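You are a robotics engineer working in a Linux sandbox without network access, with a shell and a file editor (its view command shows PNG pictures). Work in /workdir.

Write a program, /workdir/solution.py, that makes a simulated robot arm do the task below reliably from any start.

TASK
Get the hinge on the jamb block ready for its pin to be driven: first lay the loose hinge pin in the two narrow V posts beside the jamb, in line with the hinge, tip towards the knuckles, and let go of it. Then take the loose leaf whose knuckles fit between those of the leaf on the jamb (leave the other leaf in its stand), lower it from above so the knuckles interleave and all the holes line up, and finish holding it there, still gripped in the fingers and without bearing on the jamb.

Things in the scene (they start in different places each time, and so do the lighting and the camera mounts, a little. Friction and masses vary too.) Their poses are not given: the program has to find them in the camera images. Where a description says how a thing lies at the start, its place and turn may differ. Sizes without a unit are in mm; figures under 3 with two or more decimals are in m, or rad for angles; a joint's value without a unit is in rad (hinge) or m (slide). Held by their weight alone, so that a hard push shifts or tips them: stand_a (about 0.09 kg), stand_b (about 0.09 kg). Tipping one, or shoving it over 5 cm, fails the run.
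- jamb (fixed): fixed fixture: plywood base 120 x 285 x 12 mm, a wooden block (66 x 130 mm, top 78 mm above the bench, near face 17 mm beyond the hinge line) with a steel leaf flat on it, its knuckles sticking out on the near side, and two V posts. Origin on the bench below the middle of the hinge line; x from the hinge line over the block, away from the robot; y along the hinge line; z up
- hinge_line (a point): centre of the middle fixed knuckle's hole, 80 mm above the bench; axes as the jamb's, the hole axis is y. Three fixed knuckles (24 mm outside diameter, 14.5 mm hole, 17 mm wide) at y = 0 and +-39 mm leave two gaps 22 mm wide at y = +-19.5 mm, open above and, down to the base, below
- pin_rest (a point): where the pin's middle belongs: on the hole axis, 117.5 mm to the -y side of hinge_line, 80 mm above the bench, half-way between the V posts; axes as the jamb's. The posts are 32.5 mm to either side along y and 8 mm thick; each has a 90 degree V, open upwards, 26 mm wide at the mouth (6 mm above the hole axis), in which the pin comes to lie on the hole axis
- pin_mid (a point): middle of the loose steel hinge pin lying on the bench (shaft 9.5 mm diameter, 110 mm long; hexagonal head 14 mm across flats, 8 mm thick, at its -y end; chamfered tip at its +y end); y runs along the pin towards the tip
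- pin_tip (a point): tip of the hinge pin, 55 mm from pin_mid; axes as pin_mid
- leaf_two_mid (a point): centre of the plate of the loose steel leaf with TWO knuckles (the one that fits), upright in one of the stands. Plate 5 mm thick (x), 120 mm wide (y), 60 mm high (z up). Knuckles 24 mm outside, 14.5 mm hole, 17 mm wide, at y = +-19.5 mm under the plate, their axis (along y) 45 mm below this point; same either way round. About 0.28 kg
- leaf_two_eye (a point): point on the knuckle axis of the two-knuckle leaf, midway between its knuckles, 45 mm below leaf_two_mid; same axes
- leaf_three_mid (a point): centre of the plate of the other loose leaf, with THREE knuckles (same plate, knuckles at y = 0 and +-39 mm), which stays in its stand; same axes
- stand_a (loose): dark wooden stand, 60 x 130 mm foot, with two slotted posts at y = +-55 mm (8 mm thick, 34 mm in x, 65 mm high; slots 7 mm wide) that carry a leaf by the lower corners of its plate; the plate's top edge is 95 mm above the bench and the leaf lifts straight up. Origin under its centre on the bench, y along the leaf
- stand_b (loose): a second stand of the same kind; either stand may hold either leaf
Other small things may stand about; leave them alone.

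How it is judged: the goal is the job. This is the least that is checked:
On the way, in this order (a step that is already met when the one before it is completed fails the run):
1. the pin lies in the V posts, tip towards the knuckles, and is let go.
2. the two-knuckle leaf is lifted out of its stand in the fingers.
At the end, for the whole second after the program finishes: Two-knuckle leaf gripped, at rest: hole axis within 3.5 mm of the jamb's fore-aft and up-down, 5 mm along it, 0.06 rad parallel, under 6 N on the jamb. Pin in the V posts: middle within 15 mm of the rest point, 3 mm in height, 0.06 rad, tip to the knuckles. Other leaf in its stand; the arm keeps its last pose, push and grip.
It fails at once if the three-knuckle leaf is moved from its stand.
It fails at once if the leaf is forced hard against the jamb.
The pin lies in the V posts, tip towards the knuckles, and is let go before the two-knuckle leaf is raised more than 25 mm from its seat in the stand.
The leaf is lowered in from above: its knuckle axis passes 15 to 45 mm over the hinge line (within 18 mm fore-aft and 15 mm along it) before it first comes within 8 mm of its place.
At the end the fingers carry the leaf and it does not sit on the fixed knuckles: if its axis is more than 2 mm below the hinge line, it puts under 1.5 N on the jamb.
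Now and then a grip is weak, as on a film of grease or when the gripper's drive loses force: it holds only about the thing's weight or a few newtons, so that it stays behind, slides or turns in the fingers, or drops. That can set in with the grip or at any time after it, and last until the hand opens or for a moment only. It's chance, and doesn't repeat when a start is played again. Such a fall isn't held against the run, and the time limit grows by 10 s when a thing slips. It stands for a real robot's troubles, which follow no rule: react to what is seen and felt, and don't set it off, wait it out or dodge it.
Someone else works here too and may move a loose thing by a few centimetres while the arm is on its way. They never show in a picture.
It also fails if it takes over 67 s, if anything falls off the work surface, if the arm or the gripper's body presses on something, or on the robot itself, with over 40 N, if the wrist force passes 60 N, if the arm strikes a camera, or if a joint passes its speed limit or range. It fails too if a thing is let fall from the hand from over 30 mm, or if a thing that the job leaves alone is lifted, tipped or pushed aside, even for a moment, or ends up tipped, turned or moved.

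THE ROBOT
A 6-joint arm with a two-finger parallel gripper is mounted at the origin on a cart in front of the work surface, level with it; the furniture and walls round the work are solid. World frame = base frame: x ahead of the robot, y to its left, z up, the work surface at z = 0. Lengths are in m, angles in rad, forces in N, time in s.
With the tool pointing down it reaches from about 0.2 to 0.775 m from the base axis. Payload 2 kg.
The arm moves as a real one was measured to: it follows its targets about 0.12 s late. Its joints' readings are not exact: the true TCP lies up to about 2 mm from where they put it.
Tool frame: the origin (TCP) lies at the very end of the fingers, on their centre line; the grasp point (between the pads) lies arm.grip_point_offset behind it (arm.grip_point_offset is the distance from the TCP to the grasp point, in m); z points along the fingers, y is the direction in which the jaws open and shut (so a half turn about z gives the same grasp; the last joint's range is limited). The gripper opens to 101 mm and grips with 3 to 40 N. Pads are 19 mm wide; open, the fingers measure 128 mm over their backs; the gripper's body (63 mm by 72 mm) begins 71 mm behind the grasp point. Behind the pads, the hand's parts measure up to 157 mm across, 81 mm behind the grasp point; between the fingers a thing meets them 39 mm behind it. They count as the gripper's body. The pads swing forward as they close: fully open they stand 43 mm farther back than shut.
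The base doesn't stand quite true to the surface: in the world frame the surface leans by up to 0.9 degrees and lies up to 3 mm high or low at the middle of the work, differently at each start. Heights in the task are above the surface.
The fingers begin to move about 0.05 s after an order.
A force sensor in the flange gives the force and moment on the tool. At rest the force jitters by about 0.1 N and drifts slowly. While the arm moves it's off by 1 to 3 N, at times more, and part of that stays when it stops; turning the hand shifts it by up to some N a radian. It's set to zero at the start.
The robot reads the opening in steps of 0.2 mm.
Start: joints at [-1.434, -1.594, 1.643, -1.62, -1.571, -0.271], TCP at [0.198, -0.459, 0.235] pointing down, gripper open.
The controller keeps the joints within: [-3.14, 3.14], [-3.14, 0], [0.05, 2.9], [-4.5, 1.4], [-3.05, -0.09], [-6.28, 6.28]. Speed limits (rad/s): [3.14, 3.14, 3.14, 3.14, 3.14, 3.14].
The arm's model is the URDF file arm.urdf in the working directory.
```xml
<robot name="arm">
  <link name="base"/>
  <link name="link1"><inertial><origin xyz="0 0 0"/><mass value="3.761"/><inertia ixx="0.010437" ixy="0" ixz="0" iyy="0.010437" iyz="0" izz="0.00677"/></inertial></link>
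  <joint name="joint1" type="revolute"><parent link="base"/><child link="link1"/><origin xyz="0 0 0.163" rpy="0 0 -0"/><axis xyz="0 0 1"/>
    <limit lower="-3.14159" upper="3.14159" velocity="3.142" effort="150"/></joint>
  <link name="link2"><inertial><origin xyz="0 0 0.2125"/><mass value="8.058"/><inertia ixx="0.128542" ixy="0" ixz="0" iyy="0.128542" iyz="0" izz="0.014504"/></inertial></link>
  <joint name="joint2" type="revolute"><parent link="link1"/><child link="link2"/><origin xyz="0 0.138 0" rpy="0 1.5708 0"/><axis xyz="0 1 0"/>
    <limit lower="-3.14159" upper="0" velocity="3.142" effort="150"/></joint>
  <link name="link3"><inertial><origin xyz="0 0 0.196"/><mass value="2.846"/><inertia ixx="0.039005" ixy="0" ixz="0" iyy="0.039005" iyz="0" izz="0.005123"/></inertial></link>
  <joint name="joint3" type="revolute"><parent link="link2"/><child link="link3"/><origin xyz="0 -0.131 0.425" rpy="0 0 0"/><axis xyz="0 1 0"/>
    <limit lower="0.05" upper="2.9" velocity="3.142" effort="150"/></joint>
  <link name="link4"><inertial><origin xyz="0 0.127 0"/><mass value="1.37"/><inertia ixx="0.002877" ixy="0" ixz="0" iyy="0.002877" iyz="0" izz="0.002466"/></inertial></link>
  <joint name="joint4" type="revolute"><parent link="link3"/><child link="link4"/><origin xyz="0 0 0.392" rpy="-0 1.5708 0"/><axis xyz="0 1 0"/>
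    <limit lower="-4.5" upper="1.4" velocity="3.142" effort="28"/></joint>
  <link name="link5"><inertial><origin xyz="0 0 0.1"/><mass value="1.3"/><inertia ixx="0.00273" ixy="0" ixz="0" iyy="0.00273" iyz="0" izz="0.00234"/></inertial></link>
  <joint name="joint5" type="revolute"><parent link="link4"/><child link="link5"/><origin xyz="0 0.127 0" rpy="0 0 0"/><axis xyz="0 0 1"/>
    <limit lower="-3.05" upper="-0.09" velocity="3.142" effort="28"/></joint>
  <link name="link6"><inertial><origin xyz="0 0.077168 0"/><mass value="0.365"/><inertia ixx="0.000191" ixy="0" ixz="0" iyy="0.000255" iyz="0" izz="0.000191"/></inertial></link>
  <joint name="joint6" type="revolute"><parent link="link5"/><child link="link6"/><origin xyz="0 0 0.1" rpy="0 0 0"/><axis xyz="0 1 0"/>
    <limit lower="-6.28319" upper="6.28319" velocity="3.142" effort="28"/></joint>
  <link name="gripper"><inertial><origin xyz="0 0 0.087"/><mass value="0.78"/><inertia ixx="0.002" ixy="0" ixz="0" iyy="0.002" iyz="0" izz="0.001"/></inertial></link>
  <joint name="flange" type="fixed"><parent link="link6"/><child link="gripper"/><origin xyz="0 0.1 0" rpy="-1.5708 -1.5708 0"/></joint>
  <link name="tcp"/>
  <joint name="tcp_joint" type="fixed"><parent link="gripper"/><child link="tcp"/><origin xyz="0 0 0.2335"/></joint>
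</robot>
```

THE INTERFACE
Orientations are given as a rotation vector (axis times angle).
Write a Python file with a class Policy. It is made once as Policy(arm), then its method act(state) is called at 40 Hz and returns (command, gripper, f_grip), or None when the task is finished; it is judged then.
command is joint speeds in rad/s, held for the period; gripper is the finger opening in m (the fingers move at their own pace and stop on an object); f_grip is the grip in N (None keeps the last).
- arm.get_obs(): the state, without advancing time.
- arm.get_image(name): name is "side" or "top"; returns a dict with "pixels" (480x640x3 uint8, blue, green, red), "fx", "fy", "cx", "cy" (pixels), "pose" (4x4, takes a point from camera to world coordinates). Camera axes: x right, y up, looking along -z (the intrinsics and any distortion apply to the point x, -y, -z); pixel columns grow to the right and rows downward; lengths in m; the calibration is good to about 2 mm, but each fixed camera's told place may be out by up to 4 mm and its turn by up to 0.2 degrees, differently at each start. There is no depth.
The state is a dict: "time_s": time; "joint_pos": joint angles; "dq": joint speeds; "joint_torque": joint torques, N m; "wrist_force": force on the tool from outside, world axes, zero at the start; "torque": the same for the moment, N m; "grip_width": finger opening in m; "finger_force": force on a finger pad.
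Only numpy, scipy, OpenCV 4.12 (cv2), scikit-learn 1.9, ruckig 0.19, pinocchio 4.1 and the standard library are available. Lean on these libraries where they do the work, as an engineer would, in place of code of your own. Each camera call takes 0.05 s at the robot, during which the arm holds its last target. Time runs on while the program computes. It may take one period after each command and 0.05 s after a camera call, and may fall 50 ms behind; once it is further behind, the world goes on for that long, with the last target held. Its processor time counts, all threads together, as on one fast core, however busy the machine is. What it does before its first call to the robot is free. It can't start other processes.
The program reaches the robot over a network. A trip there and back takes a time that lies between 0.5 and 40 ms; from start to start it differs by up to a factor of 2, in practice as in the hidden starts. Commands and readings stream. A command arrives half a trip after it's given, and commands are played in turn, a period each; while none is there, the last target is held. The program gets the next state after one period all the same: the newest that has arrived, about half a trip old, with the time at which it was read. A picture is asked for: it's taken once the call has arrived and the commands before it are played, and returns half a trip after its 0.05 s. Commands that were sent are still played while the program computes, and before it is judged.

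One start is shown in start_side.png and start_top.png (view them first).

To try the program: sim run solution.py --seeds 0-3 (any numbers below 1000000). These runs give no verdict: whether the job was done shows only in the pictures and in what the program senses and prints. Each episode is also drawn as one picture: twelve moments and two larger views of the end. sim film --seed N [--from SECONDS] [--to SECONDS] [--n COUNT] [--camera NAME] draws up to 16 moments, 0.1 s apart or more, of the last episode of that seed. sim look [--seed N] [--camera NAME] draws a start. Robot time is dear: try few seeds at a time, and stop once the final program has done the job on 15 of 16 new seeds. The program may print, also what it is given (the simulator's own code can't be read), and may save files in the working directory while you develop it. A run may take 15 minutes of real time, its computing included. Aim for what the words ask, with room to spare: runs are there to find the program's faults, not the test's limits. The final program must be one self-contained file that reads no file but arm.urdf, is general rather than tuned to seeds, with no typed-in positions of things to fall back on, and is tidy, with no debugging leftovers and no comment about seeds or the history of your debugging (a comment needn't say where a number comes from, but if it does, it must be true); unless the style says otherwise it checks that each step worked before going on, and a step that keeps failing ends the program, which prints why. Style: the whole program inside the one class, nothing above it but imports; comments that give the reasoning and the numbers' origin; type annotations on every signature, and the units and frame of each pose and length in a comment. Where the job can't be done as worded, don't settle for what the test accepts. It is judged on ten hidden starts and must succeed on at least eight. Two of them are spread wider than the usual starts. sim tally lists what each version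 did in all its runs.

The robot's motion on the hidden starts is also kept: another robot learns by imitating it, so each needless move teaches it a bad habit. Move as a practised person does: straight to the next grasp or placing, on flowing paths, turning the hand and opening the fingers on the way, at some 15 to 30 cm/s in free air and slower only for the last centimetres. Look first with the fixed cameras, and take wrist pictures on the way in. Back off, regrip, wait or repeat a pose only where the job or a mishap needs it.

View /workdir/start_side.png

View /workdir/start_top.png

```bash
cd /workdir; ls -la; sim --help; sim run --help; sim look --help; sim film --help; nproc; python -V
```

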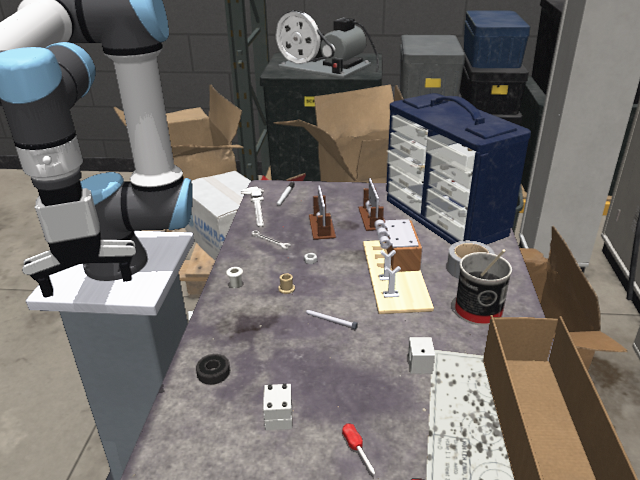

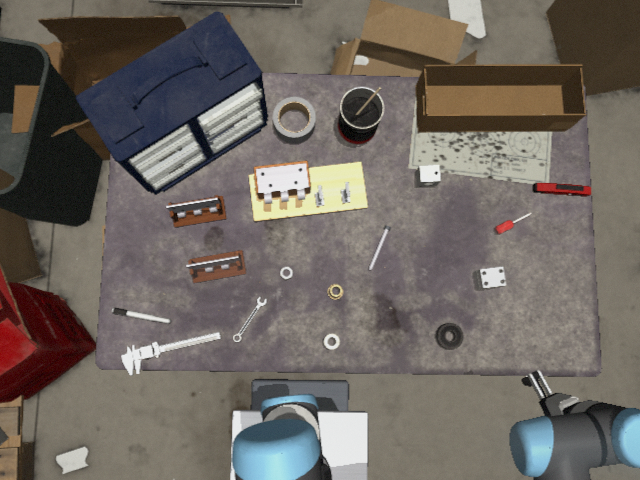

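```text
total 948
drwxr-xr-x  3 agent agent   4096 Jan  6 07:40 .
drwxr-xr-x 23 root  root    4096 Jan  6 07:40 ..
-rw-r--r--  1 agent agent   2854 Jan  1  1970 arm.urdf
drwxr-xr-x  2 agent agent   4096 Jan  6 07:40 pics
-rw-r--r--  1 agent agent 454080 Jan  1  1970 start_side.png
-rw-r--r--  1 agent agent 495896 Jan  1  1970 start_top.png
usage: sim [-h] {run,look,film,tally} ...

positional arguments:
  {run,look,film,tally}

options:
  -h, --help            show this help message and exit
usage: sim run [-h] [--seeds SEEDS] [--film] program

positional arguments:
  program

options:
  -h, --help     show this help message and exit
  --seeds SEEDS
  --film
usage: sim look [-h] [--seed SEED] [--camera CAMERA]

options:
  -h, --help       show this help message and exit
  --seed SEED
  --camera CAMERA
usage: sim film [-h] [--seed SEED] [--from START] [--to STOP] [--n N]
                [--camera CAMERA]

options:
  -h, --help       show this help message and exit
  --seed SEED
  --from START
  --to STOP
  --n N
  --camera CAMERA
4
Python 3.13.15
```

```bash
cd /workdir; mkdir -p data; cat > probe.py <<'E'
import numpy as np, pickle, time, os
class Policy:
    def __init__(self, arm):
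        self.arm=arm
        print([a for a in dir(arm) if not a.startswith('_')], arm.grip_point_offset)
    def act(self, s):
        d={n:self.arm.get_image(n) for n in ('top','side')}
        d['top2']=self.arm.get_image('top')
        d['s']=s
        print(s); print({n:{k:v for k,v in d[n].items() if k!='pixels'} for n in ('top','side')})
        k=len(os.listdir('data'))
        pickle.dump(d,open('data/p%d.pkl'%int(time.time()*1000),'wb'))
        return None
E
sim run probe.py --seeds 0-0; ls -R data pics; sim look --seed 1; sim tally
```

```text
seed 0: ran (1.47 s)
  peaks (forces smoothed over 0.04 s; joint_speed as a share of its limit): {'wrist_N': 0.02, 'joint_speed': 0.0}
  printed:
    ['MotionError', 'get_image', 'get_obs', 'grip_point_offset'] 0.015
    {'time_s': 0.0, 'joint_pos': array([-1.4343  , -1.5939  ,  1.6434  , -1.6203  , -1.5708  , -0.271308]), 'dq': array([ 0.00074148, -0.00014102, -0.00186425, -0.00081786, -0.00128946,
           -0.00030237]), 'joint_torque': array([-1.19566089e-01, -2.10767003e+01, -2.25226653e+01, -2.44056460e+00,
           -6.42707018e-03,  1.28796114e-02]), 'wrist_force': array([0., 0., 0.]), 'torque': array([-2.99880770e-05, -4.21941824e-04,  2.55236997e-04]), 'finger_force': 0.0, 'grip_width': 0.1008}
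    {'top': {'fx': 573.2079550776606, 'fy': 573.2079550776606, 'cx': 316.8817716215956, 'cy': 251.31194500296712, 'pose': array([[ 0.00401983,  0.98485491, -0.1733339 ,  0.3151089 ],
           [-0.99997469,  0.00294151, -0.00647752, -0.00475832],
           [-0.00586956,  0.17335556,  0.98484181,  1.37334949],
           [ 0.        ,  0.        ,  0.        ,  1.        ]])}, 'side': {'fx': 581.4673995298917, 'fy': 581.4673995298917, 'cx': 324.2062291389694, 'cy': 244.75363590744237, 'pose': array([[ 0.99843032, -0.0114942 ,  0.05481591,  0.59662336],
           [ 0.05289498,  0.51526368, -0.85539784, -1.14354127],
           [-0.01841254,  0.85695462,  0.51506286,  0.75734036],
           [ 0.        ,  0.        ,  0.        ,  1.        ]])}}
1 run
data:
p1799221251204.pkl

pics:
picture: /workdir/pics/look_1.png
version 1, probe.py: 1 runs, on seeds 0; peak wrist force 0 N, highest fall 0 mm, largest shift of a thing to be left alone 0 mm
The program as it stands hasn't run.
```

```bash
cd /workdir; sed -i '/print/d' probe.py; sim run probe.py --seeds 1-13 | grep -c ran; ls data pics; cat > tools.py <<'E'
import pickle,glob,cv2,numpy as np
def load():
    return [pickle.load(open(f,'rb')) for f in sorted(glob.glob('data/p*.pkl'))]
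E
python -c "
from tools import *
D=load()
for n in ('top','side'):
  for k in range(2):
    ims=[d[n]['pixels'] for d in D[k*6+1:k*6+7]]
    cv2.imwrite(f'm_{n}{k}.png',np.vstack([np.hstack(ims[:3]),np.hstack(ims[3:])]))
for d in D: print(d['top']['pose'][:3,3],d['side']['pose'][:3,3],d['top']['fx'],d['side']['fx'],np.std(d['top']['pixels'].astype(float)-d['top2']['pixels']))
"
```

View /workdir/m_top0.png

View /workdir/m_side0.png

```text
13
data:
p1799221251204.pkl
p1799221270610.pkl
p1799221271222.pkl
p1799221271290.pkl
p1799221272673.pkl
p1799221279064.pkl
p1799221279571.pkl
p1799221279833.pkl
p1799221281409.pkl
p1799221286447.pkl
p1799221286825.pkl
p1799221287002.pkl
p1799221288703.pkl
p1799221292299.pkl

pics:
look_1.png
[ 0.3151089  -0.00475832  1.37334949] [ 0.59662336 -1.14354127  0.75734036] 573.2079550776606 581.4673995298917 2.6361798409210557
[ 0.33400373 -0.00361406  1.37006234] [ 0.6237342  -1.13133166  0.7867904 ] 573.2079550776606 581.4673995298917 2.731715876055856
[ 0.29635439 -0.01784593  1.38383773] [ 0.58455371 -1.1449581   0.77174644] 573.2079550776606 581.4673995298917 2.7102008208254245
[ 0.29784237 -0.0258104   1.3929677 ] [ 0.6164313  -1.14633586  0.76964765] 573.2079550776606 581.4673995298917 2.786079967121235
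[ 0.33082897 -0.00262343  1.3698915 ] [ 0.61003854 -1.12792648  0.79286783] 573.2079550776606 581.4673995298917 2.8132375084175667
[ 0.29296362 -0.02366321  1.39367239] [ 0.6262193  -1.15182339  0.75629409] 573.2079550776606 581.4673995298917 2.914077484040013
[ 0.31616867 -0.02856053  1.398751  ] [ 0.60850907 -1.14616803  0.7854449 ] 573.2079550776606 581.4673995298917 2.936210377038601
[ 0.30923841 -0.01136859  1.36378483] [ 0.59343145 -1.16646162  0.74498136] 573.2079550776606 581.4673995298917 3.0076368089168275
[0.29871811 0.00344109 1.38538811] [ 0.62955528 -1.12699755  0.78034475] 573.2079550776606 581.4673995298917 2.8227428382313335
[ 2.86628933e-01 -4.29498978e-04  1.36058194e+00] [ 0.59650167 -1.1359006   0.77020093] 573.2079550776606 581.4673995298917 2.748498297739586
[ 0.302939   -0.00414749  1.39211459] [ 0.62337631 -1.15341035  0.77619606] 573.2079550776606 581.4673995298917 2.819306432523816
[ 0.31930527 -0.01618626  1.40136078] [ 0.61894515 -1.12297486  0.75701562] 573.2079550776606 581.4673995298917 2.538739662366404
[ 0.28445649 -0.00364686  1.39589109] [ 0.61226702 -1.14425543  0.7925763 ] 573.2079550776606 581.4673995298917 2.7911447850786986
[ 0.32832911 -0.02606141  1.37451112] [ 0.63017907 -1.15809173  0.76129214] 573.2079550776606 581.4673995298917 2.6068802301653204
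```

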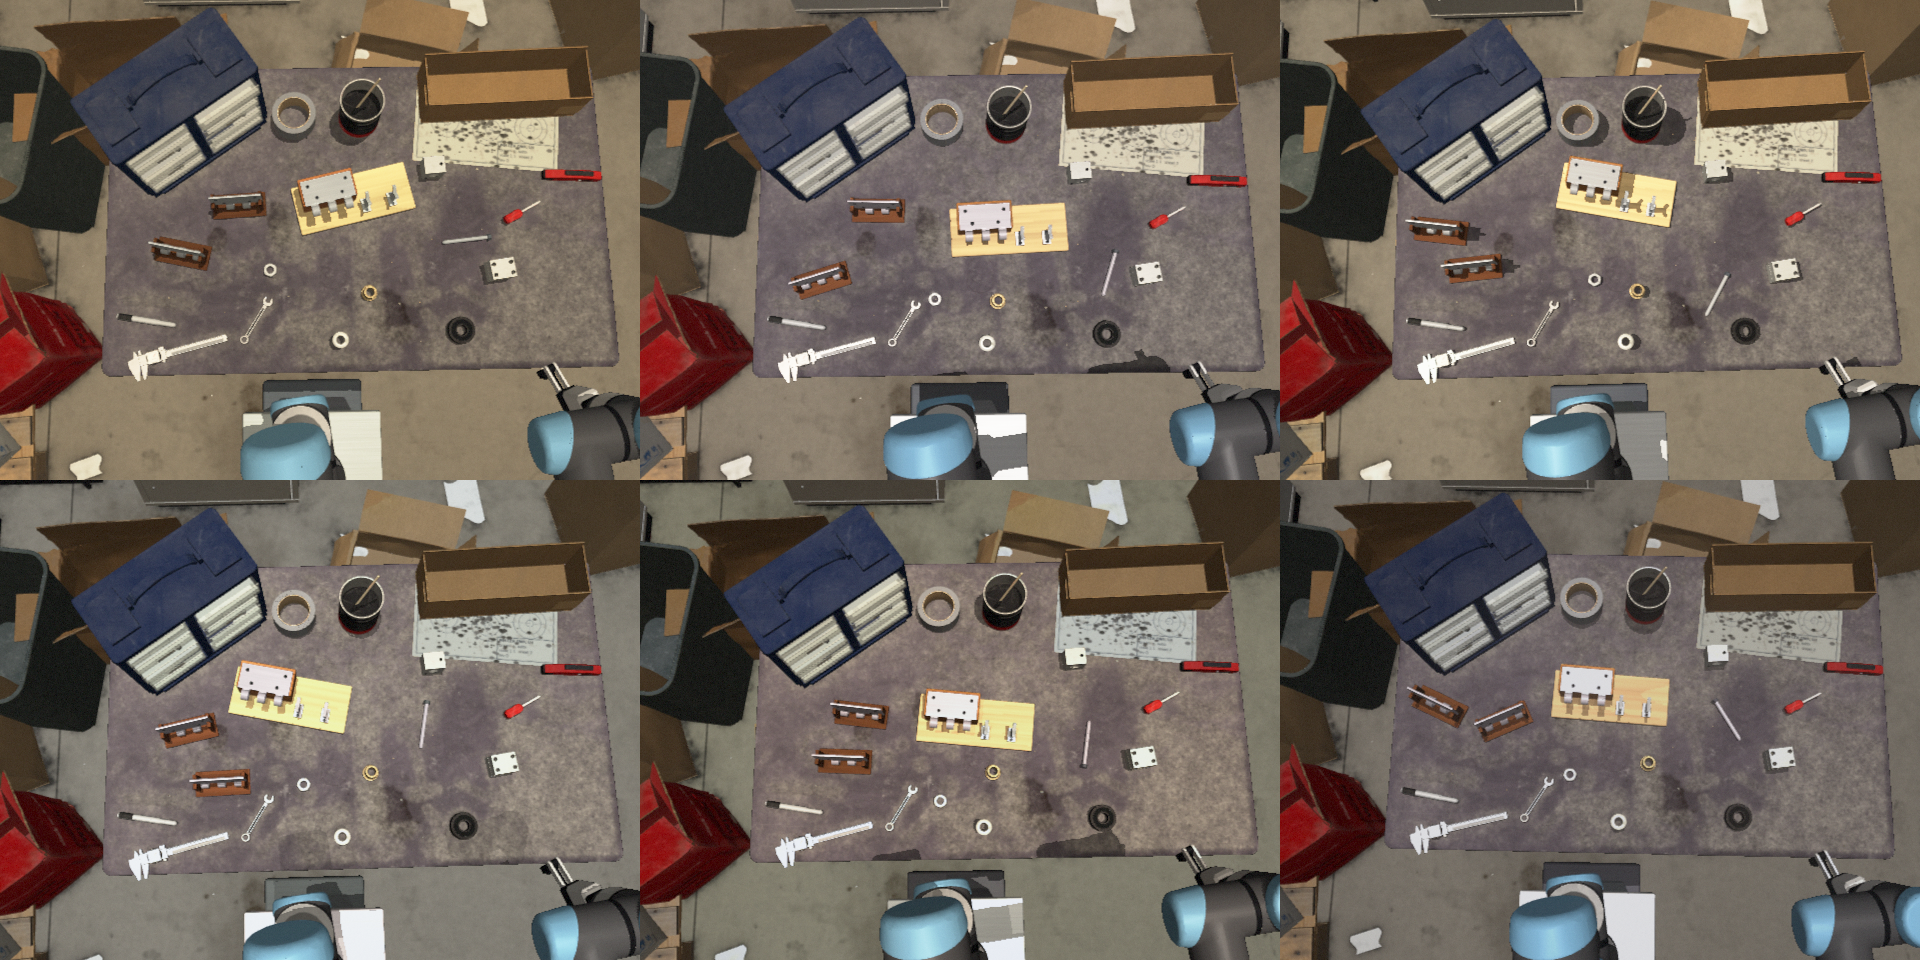

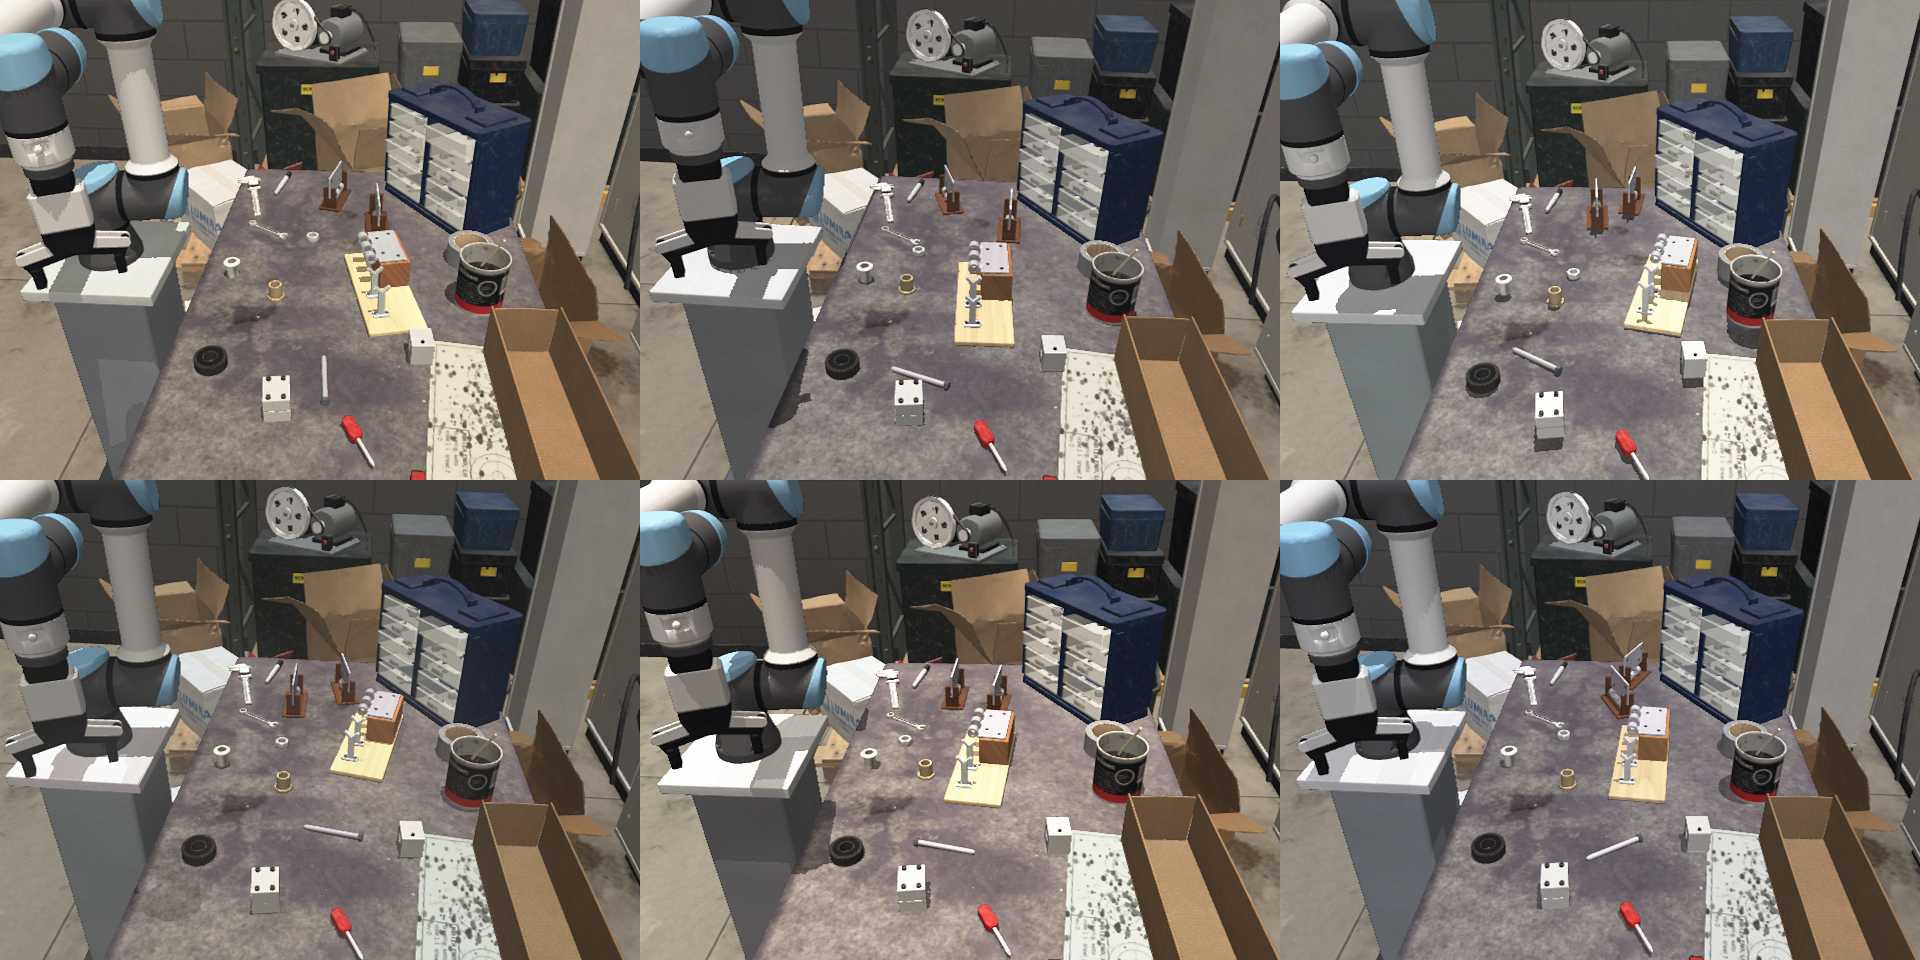

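```bash
cd /workdir; python -c "
from tools import *
D=load()
def z(im,x,y,w,h,s): return cv2.resize(im[y:y+h,x:x+w],None,fx=s,fy=s,interpolation=cv2.INTER_CUBIC)
cv2.imwrite('a.png',np.vstack([z(D[i]['top']['pixels'],120,145,380,160,5) for i in (0,3)]))
cv2.imwrite('b.png',np.hstack([z(D[i]['side']['pixels'],280,160,160,230,6) for i in (0,2)]))
"
```

View /workdir/a.png

View /workdir/b.png

View /workdir/m_top1.png

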